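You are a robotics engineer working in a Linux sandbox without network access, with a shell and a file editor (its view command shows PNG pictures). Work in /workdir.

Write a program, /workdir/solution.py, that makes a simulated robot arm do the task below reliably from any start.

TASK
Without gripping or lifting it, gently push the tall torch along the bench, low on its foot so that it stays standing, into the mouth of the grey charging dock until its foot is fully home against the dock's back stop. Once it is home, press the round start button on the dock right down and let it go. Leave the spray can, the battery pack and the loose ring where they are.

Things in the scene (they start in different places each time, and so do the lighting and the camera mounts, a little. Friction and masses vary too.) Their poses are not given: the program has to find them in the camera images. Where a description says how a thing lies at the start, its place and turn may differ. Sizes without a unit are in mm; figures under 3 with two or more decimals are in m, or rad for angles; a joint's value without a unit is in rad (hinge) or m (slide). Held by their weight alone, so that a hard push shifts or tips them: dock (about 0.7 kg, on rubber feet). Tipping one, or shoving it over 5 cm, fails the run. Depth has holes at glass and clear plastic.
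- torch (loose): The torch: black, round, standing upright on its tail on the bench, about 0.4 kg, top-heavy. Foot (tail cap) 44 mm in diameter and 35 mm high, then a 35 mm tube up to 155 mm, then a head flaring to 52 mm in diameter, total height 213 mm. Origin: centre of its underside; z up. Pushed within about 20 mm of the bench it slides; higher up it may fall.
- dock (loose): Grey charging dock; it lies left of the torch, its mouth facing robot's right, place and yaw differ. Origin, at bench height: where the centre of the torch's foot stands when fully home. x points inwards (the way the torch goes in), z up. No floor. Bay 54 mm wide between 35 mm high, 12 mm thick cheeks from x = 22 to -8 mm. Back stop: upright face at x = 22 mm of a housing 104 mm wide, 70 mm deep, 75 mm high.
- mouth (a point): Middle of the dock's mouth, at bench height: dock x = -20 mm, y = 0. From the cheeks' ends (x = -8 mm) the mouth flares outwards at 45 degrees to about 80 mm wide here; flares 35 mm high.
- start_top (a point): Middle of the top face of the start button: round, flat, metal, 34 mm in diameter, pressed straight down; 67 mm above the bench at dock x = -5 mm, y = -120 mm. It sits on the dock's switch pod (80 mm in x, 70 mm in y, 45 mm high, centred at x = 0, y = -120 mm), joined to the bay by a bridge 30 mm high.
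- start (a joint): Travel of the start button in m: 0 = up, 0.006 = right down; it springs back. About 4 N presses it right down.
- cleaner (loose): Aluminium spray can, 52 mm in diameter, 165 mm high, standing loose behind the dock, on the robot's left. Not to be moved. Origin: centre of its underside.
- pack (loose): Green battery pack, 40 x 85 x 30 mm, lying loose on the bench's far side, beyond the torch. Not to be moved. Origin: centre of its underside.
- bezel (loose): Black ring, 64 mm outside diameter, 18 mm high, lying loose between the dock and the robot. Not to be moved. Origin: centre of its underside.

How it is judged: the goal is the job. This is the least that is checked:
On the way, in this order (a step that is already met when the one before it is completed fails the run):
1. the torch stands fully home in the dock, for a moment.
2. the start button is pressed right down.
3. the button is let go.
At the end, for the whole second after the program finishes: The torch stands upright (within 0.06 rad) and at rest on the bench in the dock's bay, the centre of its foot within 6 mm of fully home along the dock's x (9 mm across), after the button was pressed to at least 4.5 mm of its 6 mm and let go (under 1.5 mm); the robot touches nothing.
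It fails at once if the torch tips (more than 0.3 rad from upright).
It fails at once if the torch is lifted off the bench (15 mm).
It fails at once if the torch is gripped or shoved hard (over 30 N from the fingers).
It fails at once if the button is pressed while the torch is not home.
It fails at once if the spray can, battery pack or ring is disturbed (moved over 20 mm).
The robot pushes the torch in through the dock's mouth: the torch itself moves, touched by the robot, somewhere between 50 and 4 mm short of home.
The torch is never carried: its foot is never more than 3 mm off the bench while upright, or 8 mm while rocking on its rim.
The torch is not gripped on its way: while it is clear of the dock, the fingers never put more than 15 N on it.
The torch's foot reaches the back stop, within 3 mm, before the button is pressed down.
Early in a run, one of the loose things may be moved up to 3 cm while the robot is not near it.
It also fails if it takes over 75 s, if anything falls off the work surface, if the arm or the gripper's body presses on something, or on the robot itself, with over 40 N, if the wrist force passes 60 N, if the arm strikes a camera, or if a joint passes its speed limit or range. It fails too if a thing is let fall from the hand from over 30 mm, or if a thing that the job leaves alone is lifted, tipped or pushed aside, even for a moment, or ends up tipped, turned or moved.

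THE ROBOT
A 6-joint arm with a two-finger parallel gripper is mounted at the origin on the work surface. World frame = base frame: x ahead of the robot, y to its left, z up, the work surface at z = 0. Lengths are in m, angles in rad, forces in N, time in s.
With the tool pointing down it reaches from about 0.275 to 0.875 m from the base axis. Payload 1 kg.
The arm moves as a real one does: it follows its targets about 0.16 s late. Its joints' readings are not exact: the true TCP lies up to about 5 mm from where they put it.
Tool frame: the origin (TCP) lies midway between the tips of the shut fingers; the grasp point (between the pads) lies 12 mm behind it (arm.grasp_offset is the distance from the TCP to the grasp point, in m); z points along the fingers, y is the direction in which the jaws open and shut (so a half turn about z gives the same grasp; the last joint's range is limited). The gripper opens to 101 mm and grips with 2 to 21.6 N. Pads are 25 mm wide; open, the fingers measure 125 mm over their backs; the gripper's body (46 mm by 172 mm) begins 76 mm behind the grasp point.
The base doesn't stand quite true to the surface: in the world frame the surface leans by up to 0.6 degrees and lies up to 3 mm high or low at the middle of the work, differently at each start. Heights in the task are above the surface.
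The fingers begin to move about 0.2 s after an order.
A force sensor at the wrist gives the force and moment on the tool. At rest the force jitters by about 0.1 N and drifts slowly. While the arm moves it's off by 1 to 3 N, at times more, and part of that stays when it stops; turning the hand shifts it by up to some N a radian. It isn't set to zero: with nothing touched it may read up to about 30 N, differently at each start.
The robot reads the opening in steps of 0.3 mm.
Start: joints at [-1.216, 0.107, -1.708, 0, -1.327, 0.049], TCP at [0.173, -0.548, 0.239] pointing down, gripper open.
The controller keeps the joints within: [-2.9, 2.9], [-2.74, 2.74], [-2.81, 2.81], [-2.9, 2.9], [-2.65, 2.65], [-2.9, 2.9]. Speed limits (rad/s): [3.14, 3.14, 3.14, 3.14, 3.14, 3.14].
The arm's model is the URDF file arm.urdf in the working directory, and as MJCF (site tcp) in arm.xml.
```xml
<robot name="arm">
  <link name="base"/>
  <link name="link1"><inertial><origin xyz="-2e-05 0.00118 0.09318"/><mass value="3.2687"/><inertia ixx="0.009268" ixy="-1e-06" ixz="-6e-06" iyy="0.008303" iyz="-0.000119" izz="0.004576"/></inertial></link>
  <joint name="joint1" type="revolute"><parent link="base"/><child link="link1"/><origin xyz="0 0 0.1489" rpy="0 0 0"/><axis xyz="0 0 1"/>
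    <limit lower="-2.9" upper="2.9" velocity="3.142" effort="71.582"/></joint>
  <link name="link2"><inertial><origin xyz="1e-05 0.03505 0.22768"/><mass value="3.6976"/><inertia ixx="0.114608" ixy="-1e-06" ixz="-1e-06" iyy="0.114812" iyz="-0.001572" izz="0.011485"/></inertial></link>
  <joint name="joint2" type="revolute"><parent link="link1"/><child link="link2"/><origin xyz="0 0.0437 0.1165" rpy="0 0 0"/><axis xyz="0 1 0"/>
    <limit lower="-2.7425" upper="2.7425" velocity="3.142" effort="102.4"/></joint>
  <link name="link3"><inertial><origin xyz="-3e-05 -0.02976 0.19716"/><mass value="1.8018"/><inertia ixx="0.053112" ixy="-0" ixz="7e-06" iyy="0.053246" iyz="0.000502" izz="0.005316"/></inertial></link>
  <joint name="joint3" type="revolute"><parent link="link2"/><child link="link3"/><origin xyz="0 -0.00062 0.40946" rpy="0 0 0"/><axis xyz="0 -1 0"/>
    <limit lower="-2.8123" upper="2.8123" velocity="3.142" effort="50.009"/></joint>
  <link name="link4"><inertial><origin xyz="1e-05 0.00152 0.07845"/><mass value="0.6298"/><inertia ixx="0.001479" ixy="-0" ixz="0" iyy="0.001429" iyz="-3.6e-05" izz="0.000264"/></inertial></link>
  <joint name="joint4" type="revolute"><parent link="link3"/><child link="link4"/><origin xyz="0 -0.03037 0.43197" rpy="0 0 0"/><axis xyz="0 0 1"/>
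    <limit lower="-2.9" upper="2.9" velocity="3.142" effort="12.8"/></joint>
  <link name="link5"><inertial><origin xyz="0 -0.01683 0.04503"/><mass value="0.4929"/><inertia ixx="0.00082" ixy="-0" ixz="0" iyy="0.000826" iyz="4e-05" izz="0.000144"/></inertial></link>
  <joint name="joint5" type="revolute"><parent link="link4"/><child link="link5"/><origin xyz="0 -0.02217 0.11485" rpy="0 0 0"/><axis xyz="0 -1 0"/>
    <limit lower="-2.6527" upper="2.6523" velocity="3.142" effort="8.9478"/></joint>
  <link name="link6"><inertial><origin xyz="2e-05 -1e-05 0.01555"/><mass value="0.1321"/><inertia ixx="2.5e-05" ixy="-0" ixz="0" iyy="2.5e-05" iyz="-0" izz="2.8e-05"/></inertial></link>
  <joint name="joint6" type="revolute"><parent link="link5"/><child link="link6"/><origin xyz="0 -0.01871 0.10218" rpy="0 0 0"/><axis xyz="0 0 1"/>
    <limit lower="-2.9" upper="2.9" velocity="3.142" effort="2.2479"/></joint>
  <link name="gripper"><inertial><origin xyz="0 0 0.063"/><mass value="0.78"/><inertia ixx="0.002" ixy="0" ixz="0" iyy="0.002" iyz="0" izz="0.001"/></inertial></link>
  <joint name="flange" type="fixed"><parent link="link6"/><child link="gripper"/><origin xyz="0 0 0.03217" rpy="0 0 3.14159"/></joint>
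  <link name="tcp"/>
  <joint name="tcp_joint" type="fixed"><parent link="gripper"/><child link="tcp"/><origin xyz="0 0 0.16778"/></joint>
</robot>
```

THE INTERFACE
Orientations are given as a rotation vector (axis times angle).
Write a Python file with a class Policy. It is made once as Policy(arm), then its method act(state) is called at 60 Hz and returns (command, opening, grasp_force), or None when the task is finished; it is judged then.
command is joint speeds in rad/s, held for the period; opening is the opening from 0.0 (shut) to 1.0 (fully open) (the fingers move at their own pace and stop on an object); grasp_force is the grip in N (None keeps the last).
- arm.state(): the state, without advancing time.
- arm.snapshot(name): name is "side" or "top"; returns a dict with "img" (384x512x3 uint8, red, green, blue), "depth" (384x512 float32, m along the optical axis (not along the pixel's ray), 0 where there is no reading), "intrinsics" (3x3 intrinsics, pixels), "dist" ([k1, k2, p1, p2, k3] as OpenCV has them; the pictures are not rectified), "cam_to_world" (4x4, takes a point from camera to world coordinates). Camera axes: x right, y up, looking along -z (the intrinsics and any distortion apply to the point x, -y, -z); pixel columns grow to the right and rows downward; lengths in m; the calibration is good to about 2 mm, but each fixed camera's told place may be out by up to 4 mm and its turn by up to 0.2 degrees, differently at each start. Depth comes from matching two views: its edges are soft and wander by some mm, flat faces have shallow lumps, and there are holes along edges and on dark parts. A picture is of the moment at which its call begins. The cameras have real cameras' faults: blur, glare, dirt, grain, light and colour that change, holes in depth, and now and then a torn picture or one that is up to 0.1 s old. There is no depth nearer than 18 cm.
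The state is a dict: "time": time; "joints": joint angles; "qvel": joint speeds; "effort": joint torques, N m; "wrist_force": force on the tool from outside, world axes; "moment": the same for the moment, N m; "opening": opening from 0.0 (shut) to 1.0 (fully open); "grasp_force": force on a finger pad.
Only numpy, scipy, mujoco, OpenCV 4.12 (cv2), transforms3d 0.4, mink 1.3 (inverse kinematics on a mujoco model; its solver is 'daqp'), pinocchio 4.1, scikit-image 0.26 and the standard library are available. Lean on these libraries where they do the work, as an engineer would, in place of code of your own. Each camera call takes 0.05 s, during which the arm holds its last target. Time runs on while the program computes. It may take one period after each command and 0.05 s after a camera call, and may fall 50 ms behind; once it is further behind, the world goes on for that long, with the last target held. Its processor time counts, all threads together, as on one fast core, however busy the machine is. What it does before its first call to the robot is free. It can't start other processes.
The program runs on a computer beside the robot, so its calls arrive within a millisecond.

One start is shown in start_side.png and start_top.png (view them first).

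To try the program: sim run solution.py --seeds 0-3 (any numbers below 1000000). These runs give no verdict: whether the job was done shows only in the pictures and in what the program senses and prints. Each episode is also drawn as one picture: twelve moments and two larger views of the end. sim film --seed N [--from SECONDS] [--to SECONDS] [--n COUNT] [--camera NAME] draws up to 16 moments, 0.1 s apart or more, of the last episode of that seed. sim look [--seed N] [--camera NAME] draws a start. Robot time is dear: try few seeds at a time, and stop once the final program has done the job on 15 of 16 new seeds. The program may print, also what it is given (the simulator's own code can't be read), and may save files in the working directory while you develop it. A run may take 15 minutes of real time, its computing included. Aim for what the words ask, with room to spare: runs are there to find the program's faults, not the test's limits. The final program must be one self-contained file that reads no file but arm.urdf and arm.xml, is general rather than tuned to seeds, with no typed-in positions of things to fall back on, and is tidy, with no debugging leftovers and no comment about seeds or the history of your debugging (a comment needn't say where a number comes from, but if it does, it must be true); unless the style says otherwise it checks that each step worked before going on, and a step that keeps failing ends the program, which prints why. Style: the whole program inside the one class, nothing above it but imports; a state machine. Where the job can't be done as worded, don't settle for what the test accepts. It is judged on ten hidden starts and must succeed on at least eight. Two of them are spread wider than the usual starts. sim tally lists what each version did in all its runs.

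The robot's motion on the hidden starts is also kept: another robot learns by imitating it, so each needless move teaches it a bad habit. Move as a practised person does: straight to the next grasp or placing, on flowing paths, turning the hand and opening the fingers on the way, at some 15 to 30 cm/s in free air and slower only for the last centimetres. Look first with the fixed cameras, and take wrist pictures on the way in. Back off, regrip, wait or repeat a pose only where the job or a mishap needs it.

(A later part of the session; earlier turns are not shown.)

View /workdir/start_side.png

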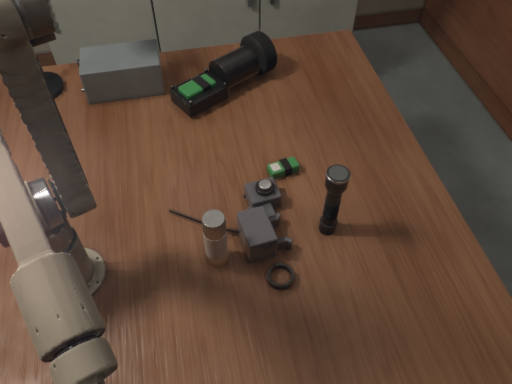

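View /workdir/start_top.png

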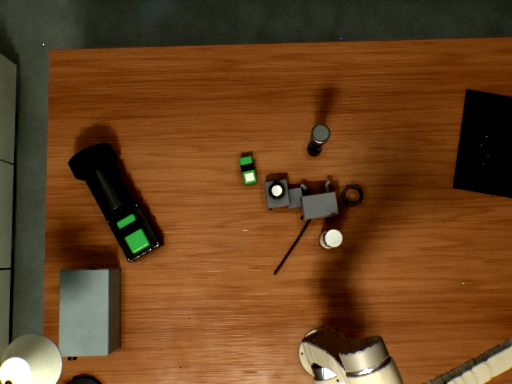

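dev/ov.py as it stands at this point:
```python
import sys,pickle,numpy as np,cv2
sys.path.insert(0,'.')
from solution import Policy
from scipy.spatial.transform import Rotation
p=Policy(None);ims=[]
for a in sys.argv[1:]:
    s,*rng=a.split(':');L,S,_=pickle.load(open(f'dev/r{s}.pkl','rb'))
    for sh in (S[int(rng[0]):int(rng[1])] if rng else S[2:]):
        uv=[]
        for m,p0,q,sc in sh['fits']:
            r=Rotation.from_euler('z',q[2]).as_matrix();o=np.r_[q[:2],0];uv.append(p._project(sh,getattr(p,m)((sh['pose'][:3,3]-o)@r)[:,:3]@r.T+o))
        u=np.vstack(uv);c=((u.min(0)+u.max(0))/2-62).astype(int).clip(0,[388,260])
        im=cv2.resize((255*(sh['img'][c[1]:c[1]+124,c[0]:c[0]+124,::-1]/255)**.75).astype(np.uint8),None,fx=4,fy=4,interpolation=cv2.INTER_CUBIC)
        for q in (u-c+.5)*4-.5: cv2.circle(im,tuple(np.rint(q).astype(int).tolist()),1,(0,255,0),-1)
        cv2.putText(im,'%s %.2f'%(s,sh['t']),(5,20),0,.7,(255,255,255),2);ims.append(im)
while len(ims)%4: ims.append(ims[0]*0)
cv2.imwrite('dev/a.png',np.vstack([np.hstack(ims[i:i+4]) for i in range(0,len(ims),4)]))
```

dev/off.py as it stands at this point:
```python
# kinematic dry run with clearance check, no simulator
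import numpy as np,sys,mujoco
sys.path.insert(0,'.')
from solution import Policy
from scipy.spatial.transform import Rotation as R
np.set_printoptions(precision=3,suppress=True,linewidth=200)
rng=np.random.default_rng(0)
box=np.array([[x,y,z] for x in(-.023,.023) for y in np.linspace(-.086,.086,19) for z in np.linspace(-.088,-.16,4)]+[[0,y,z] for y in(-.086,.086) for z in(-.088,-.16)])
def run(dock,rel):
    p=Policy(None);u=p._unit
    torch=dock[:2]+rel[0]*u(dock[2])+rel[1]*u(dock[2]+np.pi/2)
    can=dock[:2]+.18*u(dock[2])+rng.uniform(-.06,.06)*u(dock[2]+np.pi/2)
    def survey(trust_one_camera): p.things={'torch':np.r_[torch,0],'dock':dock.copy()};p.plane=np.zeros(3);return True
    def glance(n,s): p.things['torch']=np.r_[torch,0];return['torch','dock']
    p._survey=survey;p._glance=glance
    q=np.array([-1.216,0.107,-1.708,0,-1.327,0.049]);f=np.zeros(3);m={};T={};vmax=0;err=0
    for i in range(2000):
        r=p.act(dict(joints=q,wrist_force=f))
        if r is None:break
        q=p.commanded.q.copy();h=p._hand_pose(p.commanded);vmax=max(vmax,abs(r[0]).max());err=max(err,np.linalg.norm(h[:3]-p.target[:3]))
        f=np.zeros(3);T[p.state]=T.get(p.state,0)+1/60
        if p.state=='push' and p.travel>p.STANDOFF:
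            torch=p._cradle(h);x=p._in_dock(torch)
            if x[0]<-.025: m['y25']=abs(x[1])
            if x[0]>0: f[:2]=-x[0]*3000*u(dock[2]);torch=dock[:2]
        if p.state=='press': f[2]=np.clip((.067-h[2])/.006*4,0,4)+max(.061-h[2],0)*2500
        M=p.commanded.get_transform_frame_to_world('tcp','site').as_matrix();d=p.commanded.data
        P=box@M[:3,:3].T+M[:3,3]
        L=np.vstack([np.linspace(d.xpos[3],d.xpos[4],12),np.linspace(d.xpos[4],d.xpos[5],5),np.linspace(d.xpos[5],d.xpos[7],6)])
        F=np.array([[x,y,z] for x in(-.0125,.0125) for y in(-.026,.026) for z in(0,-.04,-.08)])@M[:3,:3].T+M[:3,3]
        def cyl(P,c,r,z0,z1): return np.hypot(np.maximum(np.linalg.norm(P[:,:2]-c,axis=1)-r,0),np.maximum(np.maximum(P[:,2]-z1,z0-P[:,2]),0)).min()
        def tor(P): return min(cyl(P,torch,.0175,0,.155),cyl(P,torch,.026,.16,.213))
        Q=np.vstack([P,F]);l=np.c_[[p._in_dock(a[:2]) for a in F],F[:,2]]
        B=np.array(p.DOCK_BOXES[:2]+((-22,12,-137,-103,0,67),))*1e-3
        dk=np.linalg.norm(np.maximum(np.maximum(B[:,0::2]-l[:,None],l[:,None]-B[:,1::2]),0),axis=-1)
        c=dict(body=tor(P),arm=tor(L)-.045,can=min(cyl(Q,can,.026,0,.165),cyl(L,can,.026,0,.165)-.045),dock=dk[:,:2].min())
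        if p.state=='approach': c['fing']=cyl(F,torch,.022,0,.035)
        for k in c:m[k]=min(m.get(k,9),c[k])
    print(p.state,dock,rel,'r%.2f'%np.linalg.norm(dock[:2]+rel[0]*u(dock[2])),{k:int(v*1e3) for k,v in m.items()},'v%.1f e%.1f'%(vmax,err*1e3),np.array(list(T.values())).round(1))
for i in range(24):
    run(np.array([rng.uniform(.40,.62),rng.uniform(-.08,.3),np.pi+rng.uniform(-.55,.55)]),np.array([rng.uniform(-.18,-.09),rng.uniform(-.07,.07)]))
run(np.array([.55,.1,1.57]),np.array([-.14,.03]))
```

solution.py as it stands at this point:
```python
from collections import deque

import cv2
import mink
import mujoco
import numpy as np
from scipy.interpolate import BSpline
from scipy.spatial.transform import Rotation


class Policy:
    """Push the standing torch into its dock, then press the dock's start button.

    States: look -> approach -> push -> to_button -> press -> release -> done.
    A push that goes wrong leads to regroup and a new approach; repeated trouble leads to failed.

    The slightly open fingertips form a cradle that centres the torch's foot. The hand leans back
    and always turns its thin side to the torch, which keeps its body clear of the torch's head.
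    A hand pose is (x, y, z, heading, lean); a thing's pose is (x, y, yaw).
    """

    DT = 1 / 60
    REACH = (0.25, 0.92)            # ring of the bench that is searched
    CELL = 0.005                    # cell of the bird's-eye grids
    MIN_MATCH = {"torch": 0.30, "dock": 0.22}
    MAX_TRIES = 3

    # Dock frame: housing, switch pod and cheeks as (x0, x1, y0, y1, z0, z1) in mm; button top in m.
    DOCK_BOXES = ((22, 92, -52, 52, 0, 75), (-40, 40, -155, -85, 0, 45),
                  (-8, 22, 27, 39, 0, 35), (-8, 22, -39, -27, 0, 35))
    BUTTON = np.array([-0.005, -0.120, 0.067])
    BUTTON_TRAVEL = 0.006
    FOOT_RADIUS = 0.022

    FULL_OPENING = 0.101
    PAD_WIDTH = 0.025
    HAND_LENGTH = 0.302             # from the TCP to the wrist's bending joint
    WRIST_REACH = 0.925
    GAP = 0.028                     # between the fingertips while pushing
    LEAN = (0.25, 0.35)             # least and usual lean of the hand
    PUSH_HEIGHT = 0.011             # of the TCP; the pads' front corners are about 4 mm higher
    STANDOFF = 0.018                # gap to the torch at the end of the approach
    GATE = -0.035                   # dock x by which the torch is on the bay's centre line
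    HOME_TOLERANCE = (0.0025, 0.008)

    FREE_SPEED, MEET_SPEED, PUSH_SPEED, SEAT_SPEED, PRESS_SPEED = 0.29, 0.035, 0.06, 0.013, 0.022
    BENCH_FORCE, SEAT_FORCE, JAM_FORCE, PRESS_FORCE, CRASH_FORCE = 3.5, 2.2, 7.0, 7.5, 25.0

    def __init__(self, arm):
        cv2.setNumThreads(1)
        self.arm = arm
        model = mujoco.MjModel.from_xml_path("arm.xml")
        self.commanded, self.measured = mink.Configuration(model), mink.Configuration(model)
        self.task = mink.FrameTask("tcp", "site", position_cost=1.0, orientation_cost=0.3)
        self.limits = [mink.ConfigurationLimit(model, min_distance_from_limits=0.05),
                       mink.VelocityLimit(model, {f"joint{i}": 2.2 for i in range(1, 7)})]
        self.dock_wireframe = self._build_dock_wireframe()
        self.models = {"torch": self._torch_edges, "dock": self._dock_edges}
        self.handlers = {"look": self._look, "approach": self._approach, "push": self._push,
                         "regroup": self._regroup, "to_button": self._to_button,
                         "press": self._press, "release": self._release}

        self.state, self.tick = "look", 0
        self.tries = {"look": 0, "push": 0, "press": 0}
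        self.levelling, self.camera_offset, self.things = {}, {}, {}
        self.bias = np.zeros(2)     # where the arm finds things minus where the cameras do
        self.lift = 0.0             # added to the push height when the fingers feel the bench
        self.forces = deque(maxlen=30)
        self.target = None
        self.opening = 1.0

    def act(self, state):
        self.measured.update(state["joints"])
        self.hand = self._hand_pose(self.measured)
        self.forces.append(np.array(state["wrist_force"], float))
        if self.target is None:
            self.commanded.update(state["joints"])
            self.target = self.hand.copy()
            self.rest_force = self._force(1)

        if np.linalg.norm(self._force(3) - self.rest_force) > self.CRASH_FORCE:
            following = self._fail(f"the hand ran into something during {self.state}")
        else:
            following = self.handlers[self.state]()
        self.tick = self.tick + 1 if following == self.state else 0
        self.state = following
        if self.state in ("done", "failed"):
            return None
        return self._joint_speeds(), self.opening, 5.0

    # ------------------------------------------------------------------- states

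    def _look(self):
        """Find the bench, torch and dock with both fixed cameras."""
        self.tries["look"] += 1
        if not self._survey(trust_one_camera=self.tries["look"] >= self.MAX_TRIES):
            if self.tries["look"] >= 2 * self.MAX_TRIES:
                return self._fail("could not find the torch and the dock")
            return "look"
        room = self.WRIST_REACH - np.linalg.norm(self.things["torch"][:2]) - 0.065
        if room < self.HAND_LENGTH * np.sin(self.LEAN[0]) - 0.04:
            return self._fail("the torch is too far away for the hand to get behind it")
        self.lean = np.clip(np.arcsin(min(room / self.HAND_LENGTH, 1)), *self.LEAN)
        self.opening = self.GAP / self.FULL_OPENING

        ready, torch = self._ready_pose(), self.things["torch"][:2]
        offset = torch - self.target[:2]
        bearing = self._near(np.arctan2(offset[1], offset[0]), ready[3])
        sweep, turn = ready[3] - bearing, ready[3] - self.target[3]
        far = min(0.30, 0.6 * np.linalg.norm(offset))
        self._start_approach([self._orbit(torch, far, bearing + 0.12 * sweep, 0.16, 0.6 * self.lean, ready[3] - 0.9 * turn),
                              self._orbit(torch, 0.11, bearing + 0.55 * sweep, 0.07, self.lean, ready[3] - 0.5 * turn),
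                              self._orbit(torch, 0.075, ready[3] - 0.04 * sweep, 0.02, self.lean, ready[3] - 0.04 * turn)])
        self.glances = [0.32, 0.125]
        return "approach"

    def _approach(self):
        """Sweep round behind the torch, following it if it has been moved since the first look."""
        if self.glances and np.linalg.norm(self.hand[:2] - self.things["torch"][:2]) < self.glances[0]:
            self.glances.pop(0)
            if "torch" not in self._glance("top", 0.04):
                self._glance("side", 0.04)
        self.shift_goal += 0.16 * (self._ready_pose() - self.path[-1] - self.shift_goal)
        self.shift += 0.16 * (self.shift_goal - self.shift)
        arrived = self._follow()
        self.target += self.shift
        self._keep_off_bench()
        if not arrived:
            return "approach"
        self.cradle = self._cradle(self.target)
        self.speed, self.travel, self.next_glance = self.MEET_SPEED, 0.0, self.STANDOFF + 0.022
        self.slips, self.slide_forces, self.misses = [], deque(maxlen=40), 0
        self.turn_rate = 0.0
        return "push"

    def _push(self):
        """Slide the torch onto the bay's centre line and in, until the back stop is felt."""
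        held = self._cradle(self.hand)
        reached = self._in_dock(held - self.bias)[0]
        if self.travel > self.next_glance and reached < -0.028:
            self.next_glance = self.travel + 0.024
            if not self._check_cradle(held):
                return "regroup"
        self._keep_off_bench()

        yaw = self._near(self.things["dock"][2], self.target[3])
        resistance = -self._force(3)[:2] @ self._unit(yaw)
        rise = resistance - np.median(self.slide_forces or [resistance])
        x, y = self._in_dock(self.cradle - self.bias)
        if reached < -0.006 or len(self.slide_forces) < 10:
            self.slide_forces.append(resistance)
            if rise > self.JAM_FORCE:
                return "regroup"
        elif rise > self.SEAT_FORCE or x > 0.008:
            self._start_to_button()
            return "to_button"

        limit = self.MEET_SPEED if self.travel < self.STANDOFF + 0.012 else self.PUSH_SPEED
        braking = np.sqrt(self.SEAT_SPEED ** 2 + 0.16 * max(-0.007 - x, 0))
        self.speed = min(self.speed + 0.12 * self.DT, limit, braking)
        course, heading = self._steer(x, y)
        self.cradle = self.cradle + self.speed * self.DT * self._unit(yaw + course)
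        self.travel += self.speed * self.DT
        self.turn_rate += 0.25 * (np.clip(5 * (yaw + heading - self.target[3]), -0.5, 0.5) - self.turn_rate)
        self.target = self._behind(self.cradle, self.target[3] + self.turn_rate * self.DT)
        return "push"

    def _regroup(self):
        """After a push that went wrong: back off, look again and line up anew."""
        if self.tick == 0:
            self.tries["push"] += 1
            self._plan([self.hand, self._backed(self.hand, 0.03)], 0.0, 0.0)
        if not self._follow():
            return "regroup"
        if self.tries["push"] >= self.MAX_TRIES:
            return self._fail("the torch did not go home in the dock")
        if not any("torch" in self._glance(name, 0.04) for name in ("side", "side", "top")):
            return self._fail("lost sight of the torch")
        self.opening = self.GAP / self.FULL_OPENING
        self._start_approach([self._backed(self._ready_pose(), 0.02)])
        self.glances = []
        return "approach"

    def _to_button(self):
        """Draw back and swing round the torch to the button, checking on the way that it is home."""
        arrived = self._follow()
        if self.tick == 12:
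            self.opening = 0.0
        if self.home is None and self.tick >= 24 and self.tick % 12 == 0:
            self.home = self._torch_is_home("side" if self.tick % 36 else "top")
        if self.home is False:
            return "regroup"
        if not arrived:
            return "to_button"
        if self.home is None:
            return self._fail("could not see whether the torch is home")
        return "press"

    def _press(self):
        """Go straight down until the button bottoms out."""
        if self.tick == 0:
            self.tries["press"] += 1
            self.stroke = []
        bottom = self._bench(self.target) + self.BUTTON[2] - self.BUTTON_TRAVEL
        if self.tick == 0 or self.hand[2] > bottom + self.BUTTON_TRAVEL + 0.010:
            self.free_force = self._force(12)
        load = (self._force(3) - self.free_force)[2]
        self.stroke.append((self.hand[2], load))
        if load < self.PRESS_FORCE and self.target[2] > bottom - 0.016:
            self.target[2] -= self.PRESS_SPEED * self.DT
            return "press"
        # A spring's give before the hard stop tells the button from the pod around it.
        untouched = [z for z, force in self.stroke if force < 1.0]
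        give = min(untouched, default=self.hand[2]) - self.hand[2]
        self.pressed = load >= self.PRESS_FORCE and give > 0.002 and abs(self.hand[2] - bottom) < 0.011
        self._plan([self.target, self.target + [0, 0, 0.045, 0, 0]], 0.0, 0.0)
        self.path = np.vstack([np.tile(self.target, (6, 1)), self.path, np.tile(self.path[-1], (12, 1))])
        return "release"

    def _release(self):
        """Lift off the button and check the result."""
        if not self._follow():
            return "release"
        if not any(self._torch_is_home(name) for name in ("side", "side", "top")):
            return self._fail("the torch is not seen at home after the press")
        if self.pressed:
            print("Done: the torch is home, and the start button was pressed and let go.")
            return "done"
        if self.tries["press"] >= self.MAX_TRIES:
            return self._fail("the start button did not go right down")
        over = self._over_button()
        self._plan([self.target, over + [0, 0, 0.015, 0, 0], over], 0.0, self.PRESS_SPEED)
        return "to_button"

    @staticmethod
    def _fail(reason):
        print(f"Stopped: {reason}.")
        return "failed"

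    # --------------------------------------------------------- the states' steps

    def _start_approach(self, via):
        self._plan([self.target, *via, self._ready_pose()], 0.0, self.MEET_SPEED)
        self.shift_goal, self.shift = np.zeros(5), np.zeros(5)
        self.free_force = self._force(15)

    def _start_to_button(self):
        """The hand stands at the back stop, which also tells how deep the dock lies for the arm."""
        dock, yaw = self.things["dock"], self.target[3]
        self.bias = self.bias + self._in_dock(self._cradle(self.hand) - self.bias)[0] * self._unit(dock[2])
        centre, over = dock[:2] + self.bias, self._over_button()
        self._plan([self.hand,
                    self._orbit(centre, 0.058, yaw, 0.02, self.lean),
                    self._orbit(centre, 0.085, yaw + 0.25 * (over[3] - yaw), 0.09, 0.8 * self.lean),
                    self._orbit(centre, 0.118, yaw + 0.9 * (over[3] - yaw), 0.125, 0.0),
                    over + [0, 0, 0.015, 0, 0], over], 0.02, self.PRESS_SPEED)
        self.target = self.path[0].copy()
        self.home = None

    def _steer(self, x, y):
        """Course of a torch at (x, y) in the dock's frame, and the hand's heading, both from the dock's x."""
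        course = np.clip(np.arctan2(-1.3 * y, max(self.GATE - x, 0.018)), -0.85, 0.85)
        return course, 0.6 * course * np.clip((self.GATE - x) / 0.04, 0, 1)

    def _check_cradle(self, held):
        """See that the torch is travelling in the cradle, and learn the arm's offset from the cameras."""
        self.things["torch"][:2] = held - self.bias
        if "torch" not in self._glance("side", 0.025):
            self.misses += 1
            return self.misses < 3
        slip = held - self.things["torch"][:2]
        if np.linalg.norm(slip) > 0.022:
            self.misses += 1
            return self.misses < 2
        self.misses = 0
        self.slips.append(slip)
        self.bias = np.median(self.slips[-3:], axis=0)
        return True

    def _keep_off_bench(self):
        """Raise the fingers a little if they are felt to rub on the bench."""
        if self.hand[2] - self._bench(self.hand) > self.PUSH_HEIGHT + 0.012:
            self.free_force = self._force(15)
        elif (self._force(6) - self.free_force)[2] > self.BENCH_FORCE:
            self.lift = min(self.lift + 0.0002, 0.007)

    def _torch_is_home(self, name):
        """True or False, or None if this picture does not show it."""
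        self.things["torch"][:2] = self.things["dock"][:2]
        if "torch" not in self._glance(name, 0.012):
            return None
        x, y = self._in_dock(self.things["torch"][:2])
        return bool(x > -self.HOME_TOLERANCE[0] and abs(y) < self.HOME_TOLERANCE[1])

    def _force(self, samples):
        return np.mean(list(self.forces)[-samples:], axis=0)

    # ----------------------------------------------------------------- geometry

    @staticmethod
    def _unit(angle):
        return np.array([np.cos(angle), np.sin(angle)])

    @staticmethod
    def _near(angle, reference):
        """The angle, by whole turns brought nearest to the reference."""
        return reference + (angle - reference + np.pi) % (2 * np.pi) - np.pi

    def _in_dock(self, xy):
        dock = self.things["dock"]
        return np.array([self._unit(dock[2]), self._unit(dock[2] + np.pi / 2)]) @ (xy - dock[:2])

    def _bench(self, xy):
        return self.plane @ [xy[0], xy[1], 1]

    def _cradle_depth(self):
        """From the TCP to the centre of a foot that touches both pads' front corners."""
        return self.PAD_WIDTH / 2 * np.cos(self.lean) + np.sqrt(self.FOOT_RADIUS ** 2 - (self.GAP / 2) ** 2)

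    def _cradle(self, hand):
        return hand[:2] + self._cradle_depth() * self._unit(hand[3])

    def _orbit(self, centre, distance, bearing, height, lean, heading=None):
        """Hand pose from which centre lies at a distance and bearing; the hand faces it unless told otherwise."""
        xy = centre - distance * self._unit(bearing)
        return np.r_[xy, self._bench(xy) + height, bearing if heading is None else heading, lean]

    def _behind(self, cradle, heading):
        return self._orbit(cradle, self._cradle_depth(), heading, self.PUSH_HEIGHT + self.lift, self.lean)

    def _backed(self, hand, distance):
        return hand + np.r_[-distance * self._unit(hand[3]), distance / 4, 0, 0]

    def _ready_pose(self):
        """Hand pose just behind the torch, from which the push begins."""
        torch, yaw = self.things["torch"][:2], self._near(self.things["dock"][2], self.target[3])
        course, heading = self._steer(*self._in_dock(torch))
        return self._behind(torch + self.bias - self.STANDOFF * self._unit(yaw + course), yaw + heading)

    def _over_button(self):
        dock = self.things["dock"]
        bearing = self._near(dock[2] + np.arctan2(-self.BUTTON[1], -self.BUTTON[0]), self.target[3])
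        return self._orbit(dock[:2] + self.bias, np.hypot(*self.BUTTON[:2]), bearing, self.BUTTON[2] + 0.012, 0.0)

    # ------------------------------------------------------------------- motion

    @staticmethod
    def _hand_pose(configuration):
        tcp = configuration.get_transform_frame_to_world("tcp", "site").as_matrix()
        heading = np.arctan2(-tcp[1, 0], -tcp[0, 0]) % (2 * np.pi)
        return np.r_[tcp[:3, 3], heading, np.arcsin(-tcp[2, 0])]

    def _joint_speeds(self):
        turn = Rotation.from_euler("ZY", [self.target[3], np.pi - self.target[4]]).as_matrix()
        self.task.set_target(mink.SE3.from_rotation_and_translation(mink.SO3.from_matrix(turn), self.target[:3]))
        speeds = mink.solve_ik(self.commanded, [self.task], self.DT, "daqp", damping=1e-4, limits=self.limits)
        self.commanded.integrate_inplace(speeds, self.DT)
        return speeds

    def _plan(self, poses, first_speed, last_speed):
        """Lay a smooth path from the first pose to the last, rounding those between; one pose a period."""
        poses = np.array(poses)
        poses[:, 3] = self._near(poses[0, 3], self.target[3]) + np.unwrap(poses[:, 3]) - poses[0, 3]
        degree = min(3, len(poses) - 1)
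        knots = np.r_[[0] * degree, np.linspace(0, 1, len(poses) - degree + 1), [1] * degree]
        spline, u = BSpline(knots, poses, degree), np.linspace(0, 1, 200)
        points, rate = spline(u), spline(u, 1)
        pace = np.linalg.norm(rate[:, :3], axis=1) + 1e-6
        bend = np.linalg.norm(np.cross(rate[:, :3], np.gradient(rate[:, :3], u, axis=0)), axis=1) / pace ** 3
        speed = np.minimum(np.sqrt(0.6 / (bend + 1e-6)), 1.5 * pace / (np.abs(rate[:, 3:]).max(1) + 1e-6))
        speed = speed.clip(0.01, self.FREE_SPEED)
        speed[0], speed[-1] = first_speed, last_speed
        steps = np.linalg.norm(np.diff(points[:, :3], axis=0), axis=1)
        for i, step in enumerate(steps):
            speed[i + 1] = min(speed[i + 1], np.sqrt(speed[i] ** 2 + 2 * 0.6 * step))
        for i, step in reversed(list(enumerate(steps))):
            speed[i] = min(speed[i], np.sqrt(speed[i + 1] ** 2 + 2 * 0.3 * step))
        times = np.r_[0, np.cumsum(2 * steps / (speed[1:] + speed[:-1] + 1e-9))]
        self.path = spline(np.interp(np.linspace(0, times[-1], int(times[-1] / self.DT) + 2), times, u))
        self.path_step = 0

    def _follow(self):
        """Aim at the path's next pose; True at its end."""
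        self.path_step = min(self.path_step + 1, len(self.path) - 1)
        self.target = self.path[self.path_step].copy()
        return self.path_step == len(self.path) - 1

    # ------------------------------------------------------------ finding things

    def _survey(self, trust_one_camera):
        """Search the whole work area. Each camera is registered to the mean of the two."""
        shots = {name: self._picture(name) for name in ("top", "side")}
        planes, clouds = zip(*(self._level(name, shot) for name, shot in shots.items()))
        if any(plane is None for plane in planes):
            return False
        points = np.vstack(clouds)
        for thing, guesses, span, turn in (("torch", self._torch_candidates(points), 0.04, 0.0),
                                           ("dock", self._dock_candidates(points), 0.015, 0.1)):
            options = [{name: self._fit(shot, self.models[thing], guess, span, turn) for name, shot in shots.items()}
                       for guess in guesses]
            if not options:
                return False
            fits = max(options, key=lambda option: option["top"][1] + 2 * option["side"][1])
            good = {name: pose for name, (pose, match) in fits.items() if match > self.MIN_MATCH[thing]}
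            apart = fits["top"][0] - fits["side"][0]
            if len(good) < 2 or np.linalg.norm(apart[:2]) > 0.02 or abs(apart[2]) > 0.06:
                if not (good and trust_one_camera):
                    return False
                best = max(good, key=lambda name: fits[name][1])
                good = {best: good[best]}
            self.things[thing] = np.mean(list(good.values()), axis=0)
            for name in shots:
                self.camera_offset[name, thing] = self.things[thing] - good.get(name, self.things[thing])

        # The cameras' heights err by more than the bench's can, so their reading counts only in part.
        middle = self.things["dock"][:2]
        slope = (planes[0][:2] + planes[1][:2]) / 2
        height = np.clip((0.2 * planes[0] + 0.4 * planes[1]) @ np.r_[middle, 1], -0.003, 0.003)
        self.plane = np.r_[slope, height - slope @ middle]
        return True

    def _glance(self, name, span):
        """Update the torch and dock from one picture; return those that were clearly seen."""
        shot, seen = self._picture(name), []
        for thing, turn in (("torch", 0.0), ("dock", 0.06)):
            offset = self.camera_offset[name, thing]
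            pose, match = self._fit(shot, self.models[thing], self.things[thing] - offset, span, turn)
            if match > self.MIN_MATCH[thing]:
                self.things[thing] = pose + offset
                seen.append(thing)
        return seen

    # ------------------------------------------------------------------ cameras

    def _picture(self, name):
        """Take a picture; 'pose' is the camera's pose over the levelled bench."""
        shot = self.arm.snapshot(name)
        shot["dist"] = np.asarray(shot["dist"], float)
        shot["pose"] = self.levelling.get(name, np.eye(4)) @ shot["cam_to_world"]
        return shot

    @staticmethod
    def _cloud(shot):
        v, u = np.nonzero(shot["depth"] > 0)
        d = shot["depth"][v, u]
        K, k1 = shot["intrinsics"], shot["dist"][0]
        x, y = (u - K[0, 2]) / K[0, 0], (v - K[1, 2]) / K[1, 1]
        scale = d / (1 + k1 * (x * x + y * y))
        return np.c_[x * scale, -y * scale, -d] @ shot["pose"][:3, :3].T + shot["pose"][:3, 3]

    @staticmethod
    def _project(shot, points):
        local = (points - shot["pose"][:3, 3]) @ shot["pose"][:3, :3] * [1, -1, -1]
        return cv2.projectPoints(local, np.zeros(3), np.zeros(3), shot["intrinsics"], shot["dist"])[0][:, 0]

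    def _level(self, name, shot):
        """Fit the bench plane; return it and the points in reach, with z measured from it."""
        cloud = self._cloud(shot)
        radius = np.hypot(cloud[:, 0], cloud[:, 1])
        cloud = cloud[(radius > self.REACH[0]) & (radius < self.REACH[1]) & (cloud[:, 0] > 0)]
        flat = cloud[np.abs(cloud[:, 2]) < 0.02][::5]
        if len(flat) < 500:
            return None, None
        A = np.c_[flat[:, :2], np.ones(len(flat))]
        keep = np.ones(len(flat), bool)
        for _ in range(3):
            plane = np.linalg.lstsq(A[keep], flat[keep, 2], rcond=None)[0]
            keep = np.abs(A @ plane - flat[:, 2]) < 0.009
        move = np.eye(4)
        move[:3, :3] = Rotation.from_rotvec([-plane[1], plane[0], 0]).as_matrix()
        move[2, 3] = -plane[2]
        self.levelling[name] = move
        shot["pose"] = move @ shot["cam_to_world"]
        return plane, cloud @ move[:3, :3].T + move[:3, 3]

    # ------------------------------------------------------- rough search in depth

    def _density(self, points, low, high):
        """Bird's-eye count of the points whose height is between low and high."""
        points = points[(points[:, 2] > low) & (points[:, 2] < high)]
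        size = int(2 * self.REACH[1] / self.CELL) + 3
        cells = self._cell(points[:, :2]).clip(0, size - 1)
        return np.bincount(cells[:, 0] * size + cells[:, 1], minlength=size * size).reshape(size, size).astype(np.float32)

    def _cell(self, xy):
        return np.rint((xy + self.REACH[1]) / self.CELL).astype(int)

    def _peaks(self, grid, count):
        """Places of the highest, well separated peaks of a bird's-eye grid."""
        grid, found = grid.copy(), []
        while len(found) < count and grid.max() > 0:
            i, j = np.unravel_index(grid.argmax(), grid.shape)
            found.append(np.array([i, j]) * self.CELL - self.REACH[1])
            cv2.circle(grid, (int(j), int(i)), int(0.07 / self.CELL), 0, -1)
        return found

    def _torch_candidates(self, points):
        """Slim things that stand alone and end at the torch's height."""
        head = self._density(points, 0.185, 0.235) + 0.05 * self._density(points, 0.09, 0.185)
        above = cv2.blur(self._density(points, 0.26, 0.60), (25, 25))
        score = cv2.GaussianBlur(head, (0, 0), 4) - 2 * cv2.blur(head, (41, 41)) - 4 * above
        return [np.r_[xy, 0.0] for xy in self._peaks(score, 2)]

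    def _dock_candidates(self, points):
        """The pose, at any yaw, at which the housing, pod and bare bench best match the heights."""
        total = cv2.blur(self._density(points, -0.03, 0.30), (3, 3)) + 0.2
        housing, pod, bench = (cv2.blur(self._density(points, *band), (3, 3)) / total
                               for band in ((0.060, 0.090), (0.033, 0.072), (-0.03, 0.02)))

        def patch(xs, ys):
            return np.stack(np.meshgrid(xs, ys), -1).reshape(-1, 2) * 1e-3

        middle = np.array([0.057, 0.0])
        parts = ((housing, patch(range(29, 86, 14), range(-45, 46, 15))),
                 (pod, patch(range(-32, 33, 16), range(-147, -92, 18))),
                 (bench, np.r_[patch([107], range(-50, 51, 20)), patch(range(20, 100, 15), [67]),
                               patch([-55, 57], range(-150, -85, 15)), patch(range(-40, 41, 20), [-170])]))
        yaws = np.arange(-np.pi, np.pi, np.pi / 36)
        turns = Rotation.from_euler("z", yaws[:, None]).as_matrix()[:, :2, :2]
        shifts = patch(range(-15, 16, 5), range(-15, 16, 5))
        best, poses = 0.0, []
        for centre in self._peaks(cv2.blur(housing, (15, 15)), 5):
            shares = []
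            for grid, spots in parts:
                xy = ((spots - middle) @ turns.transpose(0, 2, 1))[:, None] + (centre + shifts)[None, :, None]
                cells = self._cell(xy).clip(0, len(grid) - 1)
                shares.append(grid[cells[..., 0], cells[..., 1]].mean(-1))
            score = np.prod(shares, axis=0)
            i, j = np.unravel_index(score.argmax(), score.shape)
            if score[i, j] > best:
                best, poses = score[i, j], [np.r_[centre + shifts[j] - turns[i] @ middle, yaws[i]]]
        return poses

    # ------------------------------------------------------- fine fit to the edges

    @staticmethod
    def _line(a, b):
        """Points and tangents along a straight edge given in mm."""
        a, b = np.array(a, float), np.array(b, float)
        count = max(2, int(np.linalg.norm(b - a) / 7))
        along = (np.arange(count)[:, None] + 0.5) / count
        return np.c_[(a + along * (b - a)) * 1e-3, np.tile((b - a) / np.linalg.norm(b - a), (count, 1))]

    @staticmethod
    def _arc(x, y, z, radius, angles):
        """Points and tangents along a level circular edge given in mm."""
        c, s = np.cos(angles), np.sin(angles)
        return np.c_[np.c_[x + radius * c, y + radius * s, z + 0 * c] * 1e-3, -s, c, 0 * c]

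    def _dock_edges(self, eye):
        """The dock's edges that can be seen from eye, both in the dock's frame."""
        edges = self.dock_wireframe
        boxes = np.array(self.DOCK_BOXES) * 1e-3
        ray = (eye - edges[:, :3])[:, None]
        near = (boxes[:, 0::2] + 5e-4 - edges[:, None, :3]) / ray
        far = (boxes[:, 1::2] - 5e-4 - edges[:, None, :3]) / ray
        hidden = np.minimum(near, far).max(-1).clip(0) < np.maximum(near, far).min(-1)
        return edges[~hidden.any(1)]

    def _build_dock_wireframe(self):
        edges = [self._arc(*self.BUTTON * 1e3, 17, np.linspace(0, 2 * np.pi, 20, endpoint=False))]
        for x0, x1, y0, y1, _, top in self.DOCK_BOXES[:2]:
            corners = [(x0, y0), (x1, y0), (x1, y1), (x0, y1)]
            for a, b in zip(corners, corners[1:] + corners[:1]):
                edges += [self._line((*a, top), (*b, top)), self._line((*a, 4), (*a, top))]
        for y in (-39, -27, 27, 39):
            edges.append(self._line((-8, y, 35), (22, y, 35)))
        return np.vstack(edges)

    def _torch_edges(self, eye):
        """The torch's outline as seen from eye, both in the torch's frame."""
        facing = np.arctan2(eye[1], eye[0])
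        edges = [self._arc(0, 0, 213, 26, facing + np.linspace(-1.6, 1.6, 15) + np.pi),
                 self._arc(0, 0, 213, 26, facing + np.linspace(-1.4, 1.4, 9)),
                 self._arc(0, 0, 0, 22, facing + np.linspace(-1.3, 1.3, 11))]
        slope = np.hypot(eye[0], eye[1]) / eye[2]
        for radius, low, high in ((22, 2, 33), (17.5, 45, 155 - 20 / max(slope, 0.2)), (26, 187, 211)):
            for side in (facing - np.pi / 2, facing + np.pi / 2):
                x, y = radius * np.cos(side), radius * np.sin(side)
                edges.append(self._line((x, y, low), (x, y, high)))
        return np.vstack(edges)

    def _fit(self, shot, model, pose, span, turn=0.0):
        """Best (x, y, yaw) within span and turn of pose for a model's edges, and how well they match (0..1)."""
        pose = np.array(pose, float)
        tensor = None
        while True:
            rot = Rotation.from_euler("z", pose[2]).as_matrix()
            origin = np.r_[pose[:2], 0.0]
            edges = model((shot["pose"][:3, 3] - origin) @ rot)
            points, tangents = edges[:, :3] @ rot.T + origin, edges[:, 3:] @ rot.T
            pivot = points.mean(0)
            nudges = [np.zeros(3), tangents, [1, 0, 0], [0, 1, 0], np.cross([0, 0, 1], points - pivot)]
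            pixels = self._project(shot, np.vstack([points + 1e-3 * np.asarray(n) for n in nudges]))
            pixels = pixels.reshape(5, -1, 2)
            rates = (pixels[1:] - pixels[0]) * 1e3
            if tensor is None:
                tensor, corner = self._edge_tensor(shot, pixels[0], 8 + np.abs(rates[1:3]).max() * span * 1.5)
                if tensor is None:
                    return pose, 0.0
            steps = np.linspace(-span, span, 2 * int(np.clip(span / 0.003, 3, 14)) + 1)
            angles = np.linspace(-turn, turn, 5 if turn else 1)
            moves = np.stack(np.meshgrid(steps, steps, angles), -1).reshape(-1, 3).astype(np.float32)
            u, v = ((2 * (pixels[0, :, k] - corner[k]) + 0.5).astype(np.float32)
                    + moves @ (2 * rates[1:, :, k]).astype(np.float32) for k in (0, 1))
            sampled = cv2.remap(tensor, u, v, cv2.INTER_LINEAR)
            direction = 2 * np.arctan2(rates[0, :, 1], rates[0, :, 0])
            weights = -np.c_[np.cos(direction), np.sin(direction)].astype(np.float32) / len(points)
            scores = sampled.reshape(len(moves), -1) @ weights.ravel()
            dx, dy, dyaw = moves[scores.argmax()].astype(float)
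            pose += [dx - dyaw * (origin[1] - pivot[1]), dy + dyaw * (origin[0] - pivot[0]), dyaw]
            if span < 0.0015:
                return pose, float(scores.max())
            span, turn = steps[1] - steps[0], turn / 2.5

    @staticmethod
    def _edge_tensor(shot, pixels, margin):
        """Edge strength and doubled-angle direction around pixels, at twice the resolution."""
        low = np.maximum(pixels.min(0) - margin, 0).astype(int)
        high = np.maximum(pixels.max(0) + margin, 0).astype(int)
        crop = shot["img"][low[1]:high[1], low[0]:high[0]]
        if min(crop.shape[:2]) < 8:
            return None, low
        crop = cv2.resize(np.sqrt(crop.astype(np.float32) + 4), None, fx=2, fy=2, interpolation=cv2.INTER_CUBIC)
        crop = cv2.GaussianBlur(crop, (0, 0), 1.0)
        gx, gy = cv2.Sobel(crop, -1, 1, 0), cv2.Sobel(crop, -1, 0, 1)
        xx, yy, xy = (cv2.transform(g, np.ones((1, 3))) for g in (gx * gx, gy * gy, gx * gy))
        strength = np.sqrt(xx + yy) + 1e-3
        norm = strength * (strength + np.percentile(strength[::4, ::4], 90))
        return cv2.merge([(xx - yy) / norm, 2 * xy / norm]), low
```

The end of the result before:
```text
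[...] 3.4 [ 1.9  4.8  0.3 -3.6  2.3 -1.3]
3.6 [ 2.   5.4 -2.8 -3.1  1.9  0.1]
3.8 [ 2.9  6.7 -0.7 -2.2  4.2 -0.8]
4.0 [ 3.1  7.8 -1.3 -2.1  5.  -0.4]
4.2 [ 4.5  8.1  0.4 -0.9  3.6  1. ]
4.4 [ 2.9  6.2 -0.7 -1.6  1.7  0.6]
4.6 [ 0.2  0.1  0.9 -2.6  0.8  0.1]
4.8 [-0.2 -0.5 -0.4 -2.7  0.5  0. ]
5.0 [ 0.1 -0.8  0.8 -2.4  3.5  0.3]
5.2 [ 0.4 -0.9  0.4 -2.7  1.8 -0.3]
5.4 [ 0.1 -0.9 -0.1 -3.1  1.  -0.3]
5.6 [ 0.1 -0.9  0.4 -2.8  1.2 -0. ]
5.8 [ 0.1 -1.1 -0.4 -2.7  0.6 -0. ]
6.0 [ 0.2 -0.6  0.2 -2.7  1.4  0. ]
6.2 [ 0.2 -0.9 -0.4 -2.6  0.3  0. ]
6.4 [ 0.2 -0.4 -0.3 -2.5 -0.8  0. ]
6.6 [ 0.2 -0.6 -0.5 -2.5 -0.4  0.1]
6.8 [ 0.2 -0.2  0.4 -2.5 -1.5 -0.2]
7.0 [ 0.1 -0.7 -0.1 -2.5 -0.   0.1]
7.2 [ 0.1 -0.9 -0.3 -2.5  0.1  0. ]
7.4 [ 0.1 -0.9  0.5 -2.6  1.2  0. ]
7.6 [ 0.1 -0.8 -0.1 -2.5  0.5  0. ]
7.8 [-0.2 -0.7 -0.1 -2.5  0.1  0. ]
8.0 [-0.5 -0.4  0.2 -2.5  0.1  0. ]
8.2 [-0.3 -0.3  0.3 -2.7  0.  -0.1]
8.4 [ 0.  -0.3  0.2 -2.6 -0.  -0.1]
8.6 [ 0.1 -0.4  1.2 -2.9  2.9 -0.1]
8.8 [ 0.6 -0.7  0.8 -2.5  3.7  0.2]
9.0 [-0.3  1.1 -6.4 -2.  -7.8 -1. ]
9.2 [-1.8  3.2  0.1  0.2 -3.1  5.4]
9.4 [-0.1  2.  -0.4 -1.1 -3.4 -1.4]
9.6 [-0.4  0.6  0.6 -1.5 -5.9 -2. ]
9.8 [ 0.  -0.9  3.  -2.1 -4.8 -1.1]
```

```bash
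cd /workdir; cat > dev/feat.py <<'E'
import sys,pickle,numpy as np,cv2
sys.path.insert(0,'.')
from solution import Policy
np.set_printoptions(precision=2,suppress=True,linewidth=220)
res={}
for s in range(12):
    d=pickle.load(open(f'dev/s{s}.pkl','rb'))
    class A:
        def snapshot(s,n): return dict(d[n][0])
    p=Policy(A());assert p._survey(False)
    for n in('side','top'):
        sh=p._picture(n);o=np.r_[(p.things['torch']-p.camera_offset[n,'torch'])[:2],0];eye=sh['pose'][:3,3]-o;f=np.arctan2(eye[1],eye[0])
        ten,c=p._edge_tensor(sh,p._project(sh,p._torch_edges(eye)[:,:3]+o),10)
        def sc(e):
            a=p._project(sh,e[:,:3]+o);b=p._project(sh,e[:,:3]+o+1e-3*e[:,3:])-a;u=(2*(a-c)+.5).astype(np.float32);t=cv2.remap(ten,u[None,:,0].copy(),u[None,:,1].copy(),1)[0];th=2*np.arctan2(b[:,1],b[:,0])
            return -(t[:,0]*np.cos(th)+t[:,1]*np.sin(th)).mean()
        an=np.linspace(-1,1,9)
        for k,v in dict(front=[sc(p._arc(0,0,213,r,f+an)) for r in range(16,33)],back=[sc(p._arc(0,0,213,r,f+an+np.pi)) for r in range(16,33)],lat=[sc(p._arc(0,0,213,r,np.r_[f+an*.4+np.pi/2,f+an*.4-np.pi/2])) for r in range(16,33)],
           head=[sc(p._arc(0,0,z,26,f+an)) for z in range(160,216,3)],tube=[sc(p._arc(0,0,z,17.5,f+an)) for z in range(40,160,4)],foot=[sc(p._arc(0,0,z,22,f+an)) for z in range(-6,45,3)]).items(): res.setdefault((n,k),[]).append(v)
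X=dict(front=range(16,33),back=range(16,33),lat=range(16,33),head=range(160,216,3),tube=range(40,160,4),foot=range(-6,45,3))
for (n,k),v in res.items():
    if n=='side' or k in('front','back','lat'): print(n,k,' '.join('%d:%.2f'%a for a in zip(X[k],np.mean(v,0))))
E
python dev/feat.py
```

```text
side front 16:0.12 17:0.22 18:0.32 19:0.41 20:0.46 21:0.46 22:0.40 23:0.30 24:0.28 25:0.35 26:0.39 27:0.32 28:0.24 29:0.27 30:0.36 31:0.40 32:0.35
side back 16:0.05 17:0.11 18:0.20 19:0.28 20:0.34 21:0.36 22:0.35 23:0.36 24:0.41 25:0.45 26:0.44 27:0.38 28:0.28 29:0.17 30:0.09 31:0.05 32:0.03
side lat 16:0.03 17:0.09 18:0.20 19:0.33 20:0.42 21:0.44 22:0.36 23:0.29 24:0.40 25:0.49 26:0.48 27:0.38 28:0.29 29:0.23 30:0.15 31:0.08 32:0.02
side head 160:-0.07 163:-0.04 166:0.01 169:0.20 172:0.31 175:0.28 178:0.19 181:0.09 184:0.02 187:0.00 190:0.01 193:-0.00 196:-0.03 199:0.04 202:0.33 205:0.49 208:0.41 211:0.27 214:0.36
side tube 40:0.17 44:0.01 48:-0.01 52:0.01 56:0.07 60:0.07 64:0.05 68:0.00 72:-0.01 76:-0.01 80:-0.01 84:-0.01 88:-0.03 92:-0.01 96:-0.02 100:-0.02 104:-0.02 108:-0.01 112:-0.03 116:0.05 120:0.06 124:0.01 128:-0.06 132:-0.07 136:-0.06 140:-0.04 144:-0.02 148:-0.01 152:0.05 156:0.10
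side foot -6:0.25 -3:0.45 0:0.57 3:0.57 6:0.41 9:0.14 12:0.04 15:0.00 18:-0.03 21:-0.03 24:-0.03 27:-0.03 30:0.06 33:0.15 36:0.12 39:0.08 42:0.16
top front 16:0.06 17:0.13 18:0.26 19:0.41 20:0.49 21:0.50 22:0.43 23:0.34 24:0.32 25:0.37 26:0.38 27:0.29 28:0.25 29:0.30 30:0.31 31:0.27 32:0.20
top back 16:0.14 17:0.26 18:0.40 19:0.50 20:0.54 21:0.50 22:0.41 23:0.39 24:0.48 25:0.56 26:0.56 27:0.49 28:0.36 29:0.23 30:0.13 31:0.08 32:0.05
top lat 16:0.08 17:0.20 18:0.35 19:0.48 20:0.54 21:0.53 22:0.45 23:0.38 24:0.43 25:0.53 26:0.54 27:0.48 28:0.37 29:0.27 30:0.19 31:0.12 32:0.06
```

```bash
cd /workdir; python - <<'E'
s=open('solution.py').read()
def rep(a,b,n=1):
    global s
    assert s.count(a)==n,(a,s.count(a)); s=s.replace(a,b)
def between(a,b,new):
    global s
    i=s.index(a);j=s.index(b,i);s=s[:i]+new+s[j:]
between('    def _dock_edges(','    def _build_dock_wireframe','''    @staticmethod
    def _hidden(points, eye, boxes, pose):
        """Which points are hidden from eye by boxes (in mm) that stand at pose."""
        rot, origin = Rotation.from_euler("z", pose[2]).as_matrix(), np.r_[pose[:2], 0.0]
        points, eye, boxes = ((points - origin) @ rot)[:, None], (eye - origin) @ rot, np.array(boxes) * 1e-3
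        near = (boxes[:, 0::2] + 5e-4 - points) / (eye - points)
        far = (boxes[:, 1::2] - 5e-4 - points) / (eye - points)
        return (np.minimum(near, far).max(-1).clip(0) < np.maximum(near, far).min(-1)).any(1)

    def _dock_edges(self, eye):
        """The dock's edges that can be seen from eye, both in the dock's frame."""
        edges = self.dock_wireframe
        return edges[~self._hidden(edges[:, :3], eye, self.BOXES["dock"], np.zeros(3))]

''')
between('''        """The torch's outline as seen''','''            for side in (facing''','''        """The torch's lens, rim, head and outline as seen from eye, both in the torch's frame."""
        facing = np.arctan2(eye[1], eye[0])
        around, front = np.linspace(0, 2 * np.pi, 20, endpoint=False), facing + np.linspace(-1.2, 1.2, 9)
        edges = [self._arc(0, 0, 213, 20.5, around), self._arc(0, 0, 213, 26, around),
                 self._arc(0, 0, 205, 26, front), self._arc(0, 0, 172, 26, front), self._arc(0, 0, 1, 22, front)]
        slope = np.hypot(eye[0], eye[1]) / eye[2]
        for radius, low, high in ((22, 2, 33), (17.5, 45, 155 - 20 / max(slope, 0.2)), (26, 175, 211)):
''')
rep('''    def _fit(self, shot, model, pose, span, turn=0.0):
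        """Best (x, y, yaw) within span and turn of pose for a model's edges, and how well they match (0..1)."""''',
'''    def _fit(self, shot, thing, pose, span, turn=0.0, screen=None):
        """The pose within span and turn of the given one at which a thing's edges match best, and the match (0..1).

        screen is the boxes and pose of another thing, which may hide some of the edges.
        """''')
rep('''            edges = model((shot["pose"][:3, 3] - origin) @ rot)
            points, tangents = edges[:, :3] @ rot.T + origin, edges[:, 3:] @ rot.T
''','''            edges = self.edges[thing]((eye - origin) @ rot)
            points, tangents = edges[:, :3] @ rot.T + origin, edges[:, 3:] @ rot.T
            if screen:
                shown = ~self._hidden(points, eye, *screen)
                points, tangents = points[shown], tangents[shown]
''')
rep('''        pose = np.array(pose, float)
        tensor = None''','''        pose, eye = np.array(pose, float), shot["pose"][:3, 3]
        tensor = None''')
rep('self.models = {','self.edges = {')
rep('self._fit(shot, self.models[thing], guess','self._fit(shot, thing, guess')
between('''        for thing, turn in (("torch", 0.0), ("dock", 0.06)):''','            if match > self.MIN','''        for thing, other, turn in (("torch", "dock", 0.0), ("dock", "torch", 0.06)):
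            offset = self.camera_offset[name, thing]
            screen = self.BOXES[other], self.things[other] - self.camera_offset[name, other]
            pose, match = self._fit(shot, thing, self.things[thing] - offset, span, turn, screen)
''')
between('    # Dock frame: housing','    BUTTON = ','''    # Boxes are (x0, x1, y0, y1, z0, z1) in mm: the dock's housing, pod and cheeks; the torch's body and head.
    BOXES = {"dock": ((22, 92, -52, 52, 0, 75), (-40, 40, -155, -85, 0, 45),
                      (-8, 22, 27, 39, 0, 35), (-8, 22, -39, -27, 0, 35)),
             "torch": ((-20, 20, -20, 20, 0, 165), (-25, 25, -25, 25, 165, 213))}
''')
rep('self.DOCK_BOXES[:2]','self.BOXES["dock"][:2]')
rep('''    DT = 1 / 60
''','''    DT = 1 / 60
    START_JOINTS = np.array([-1.216, 0.107, -1.708, 0.0, -1.327, 0.049])
''')
rep('''            self.commanded.update(state["joints"])
            self.target = self.hand.copy()
''','''            # The speeds add up from the controller's start target; resting joints may read some mrad off it.
            at_start = np.allclose(state["joints"], self.START_JOINTS, atol=0.03)
            self.commanded.update(self.START_JOINTS if at_start else state["joints"])
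            self.target = self._hand_pose(self.commanded)
''')
# seating
between('        if reached < -0.006 or len','        limit = self.MEET_SPEED','''        self.progress.append(reached)
        if reached < -0.006 or len(self.slide_forces) < 10:
            self.slide_forces.append(resistance)
            if rise > self.JAM_FORCE:
                return "regroup"
        else:
            stalled = reached - self.progress[0] < 0.4 * self.SEAT_SPEED * len(self.progress) * self.DT
            self.stop_felt = rise > (self.SEAT_FORCE if stalled else 2 * self.SEAT_FORCE)
            if self.stop_felt or x > 0.010:
                self._start_to_button()
                return "to_button"

''')
rep('''        self.slips, self.slide_forces, self.misses = [], deque(maxlen=40), 0
        self.turn_rate = 0.0
''','''        self.slide_forces, self.progress = deque(maxlen=30), deque(maxlen=8)
        self.slips, self.misses, self.turn_rate = [], 0, 0.0
''')
rep('self.travel + 0.024','self.travel + 0.026')
rep('    HOME_TOLERANCE = (0.0025, 0.008)\n','')
rep('''        return bool(x > -self.HOME_TOLERANCE[0] and abs(y) < self.HOME_TOLERANCE[1])''','''        return bool(x > (-0.003 if self.stop_felt else -0.0015) and abs(y) < 0.008)''')
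rep('''        self._plan([self.target, self.target + [0, 0, 0.045, 0, 0]], 0.0, 0.0)
        self.path = np.vstack([np.tile(self.target, (6, 1)), self.path, np.tile(self.path[-1], (12, 1))])
''','''        self._plan([self.target, self.target + [0, 0, 0.05, 0, 0]], 0.0, 0.0)
''')
rep('''        if not self._follow():
            return "release"
''','''        if not self._follow() or (self.hand[2] < self.target[2] - 0.005 and self.tick < 120):
            return "release"
''')
rep('self.BUTTON[2] + 0.012, 0.0','self.BUTTON[2] + 0.009, 0.0')
rep('3.5, 2.2, 7.0, 7.5, 25.0','3.5, 2.2, 7.0, 7.0, 25.0')
open('solution.py','w').write(s)
t=open('dev/tail.txt').read()
t=t.replace("span,turn=0.):","span,turn=0.,screen=None):").replace("span,turn); sh['fits'].append((m.__name__,","span,turn,screen); sh['fits'].append(('_%s_edges'%m,").replace("x='bias %s lift","x=str(getattr(s,'stop_felt',None))+' bias %s lift")
open('dev/tail.txt','w').write(t)
E
sed -i 's/p.DOCK_BOXES/p.BOXES["dock"]/' dev/off.py
cat > dev/refit.py <<'E'
import sys,pickle,numpy as np
sys.path.insert(0,'.')
from solution import Policy
np.set_printoptions(precision=1,suppress=True,linewidth=220)
for s in range(12):
    d=pickle.load(open(f'dev/s{s}.pkl','rb'))
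    class A:
        def snapshot(s,n): return dict(d[n][1])
    p=Policy(A());print(s,p._survey(False),(p.camera_offset['side','torch']-p.camera_offset['side','dock'])[:2]*2e3,[round(p._fit(p._picture(n),'torch',p.things['torch'],.02)[1],2) for n in('top','side')],end=' ')
    pts=np.vstack([p._level(n,p._picture(n))[1] for n in('top','side')]);print([[round(p._fit(p._picture(n),'torch',c,.04)[1],2) for n in('top','side')] for c in p._torch_candidates(pts)])
for s in (0,1):
    L,S,T=pickle.load(open(f'dev/r{s}.pkl','rb'))
    for sh in S[2:]:
        f=sh['fits'];t=p._fit(sh,'torch',f[0][1],.025,0,(p.BOXES['dock'],f[1][1]));d=p._fit(sh,'dock',f[1][1],.025,.06,(p.BOXES['torch'],t[0]))
        p.things={'dock':d[0]};print(s,sh['name'],'%.2f  %.2f %.2f'%(sh['t'],t[1],d[1]),p._in_dock(t[0][:2])*1e3,(t[0]-f[0][1])[:2]*1e3,d[0]*[1e3,1e3,57.3])
E
python dev/refit.py
```

```text
0 True [ 1.8 -0.6] [0.53, 0.53] [[0.57, 0.56], [0.56, 0.36]]
1 True [ 0.1 -0. ] [0.57, 0.6] [[0.6, 0.61], [0.33, 0.32]]
2 True [ 2.  -1.5] [0.49, 0.54] [[0.52, 0.57], [0.42, 0.3]]
3 True [-2.9 -5.2] [0.49, 0.49] [[0.55, 0.52], [0.45, 0.3]]
4 True [-0.6 -1. ] [0.59, 0.54] [[0.63, 0.56], [0.52, 0.22]]
5 True [ 1.8 -2.4] [0.5, 0.52] [[0.49, 0.57], [0.47, 0.22]]
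6 True [-0.2 -0.8] [0.53, 0.56] [[0.54, 0.57], [0.49, 0.34]]
7 True [-1.  -1.8] [0.55, 0.49] [[0.61, 0.59], [0.53, 0.29]]
8 True [-0.3 -1.5] [0.49, 0.62] [[0.47, 0.64], [0.53, 0.38]]
9 True [-0.9 -2.8] [0.49, 0.61] [[0.48, 0.58], [0.4, 0.3]]
10 True [ 1.4 -2.6] [0.54, 0.58] [[0.57, 0.61], [0.54, 0.32]]
11 True [ 0.  -1.5] [0.59, 0.63] [[0.63, 0.71], [0.54, 0.41]]
0 top 2.00  0.54 0.32 [-126.9   39.3] [ 0.3 -0.3] [459.3 140.5 159.7]
0 top 2.87  0.51 0.31 [-126.6   39.5] [ 0.3 -0.3] [459.6 140.5 159.7]
0 side 4.62  0.47 0.41 [-120.2   38.6] [-4.9 -5.9] [456.9 140.6 160.7]
0 side 5.07  0.42 0.41 [-100.1   25. ] [0.  1.4] [456.9 140.6 160.7]
0 side 5.52  0.41 0.41 [-80.2  12.1] [0.  0.3] [456.5 140.6 160.7]
0 side 5.97  0.38 0.43 [-60.8  -0.1] [2.4 0.3] [456.9 140.6 160.7]
0 side 6.45  0.35 0.41 [-39.2 -10.9] [8.  4.9] [456.7 140.8 160.8]
0 side 8.48  0.38 0.39 [-14.1  -6.2] [11.8  9.7] [452.7 149.5 161.2]
0 side 9.10  0.41 0.40 [-14.2  -6. ] [0.  0.3] [452.8 149.6 161.2]
0 side 12.28  0.39 0.41 [-6.7 -5.1] [8.7 3.5] [452.8 149.6 161.2]
0 side 12.90  0.42 0.41 [-6.6 -5.7] [0.  0.3] [452.7 149.2 161.4]
0 side 15.87  0.38 0.41 [-6.4 -5.5] [8.7 2.8] [452.8 149.1 161.4]
1 top 2.55  0.59 0.40 [-146.    -6.8] [-0.3  0.3] [ 482.6  169.  -161.7]
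1 top 3.40  0.53 0.40 [-146.2   -6.4] [0. 0.] [ 482.6  169.  -161.7]
1 side 5.35  0.47 0.41 [-133.7   -5.2] [1.7 0. ] [ 487.5  157.7 -162.2]
1 side 5.80  0.45 0.40 [-110.8   -3.4] [-0.3  0. ] [ 487.5  157.7 -162.2]
1 side 6.25  0.43 0.39 [-87.   -2.4] [-0.3  0.3] [ 487.5  157.7 -162.2]
1 side 6.70  0.41 0.38 [-62.5  -1.8] [-1.   0.7] [ 487.5  157.7 -162.2]
1 side 7.15  0.34 0.38 [-38.5  -0.7] [-1.   0.3] [ 487.5  157.7 -162.2]
1 side 9.10  0.37 0.38 [-0.6 -0.8] [0.3 0.3] [ 487.7  157.5 -162.5]
1 top 9.35  0.27 0.24 [ 1.  -0.2] [-2.1  0.3] [ 481.4  169.2 -162.4]
1 side 9.60  0.38 0.40 [-1.4 -0.3] [2.4 0. ] [ 487.6  157.5 -162.5]
1 side 9.85  0.42 0.40 [-1.3 -0.3] [1.  0.3] [ 487.6  157.5 -162.5]
1 side 12.72  0.41 0.39 [-1.3 -0.3] [1.  0.3] [ 487.6  157.5 -162.5]
```

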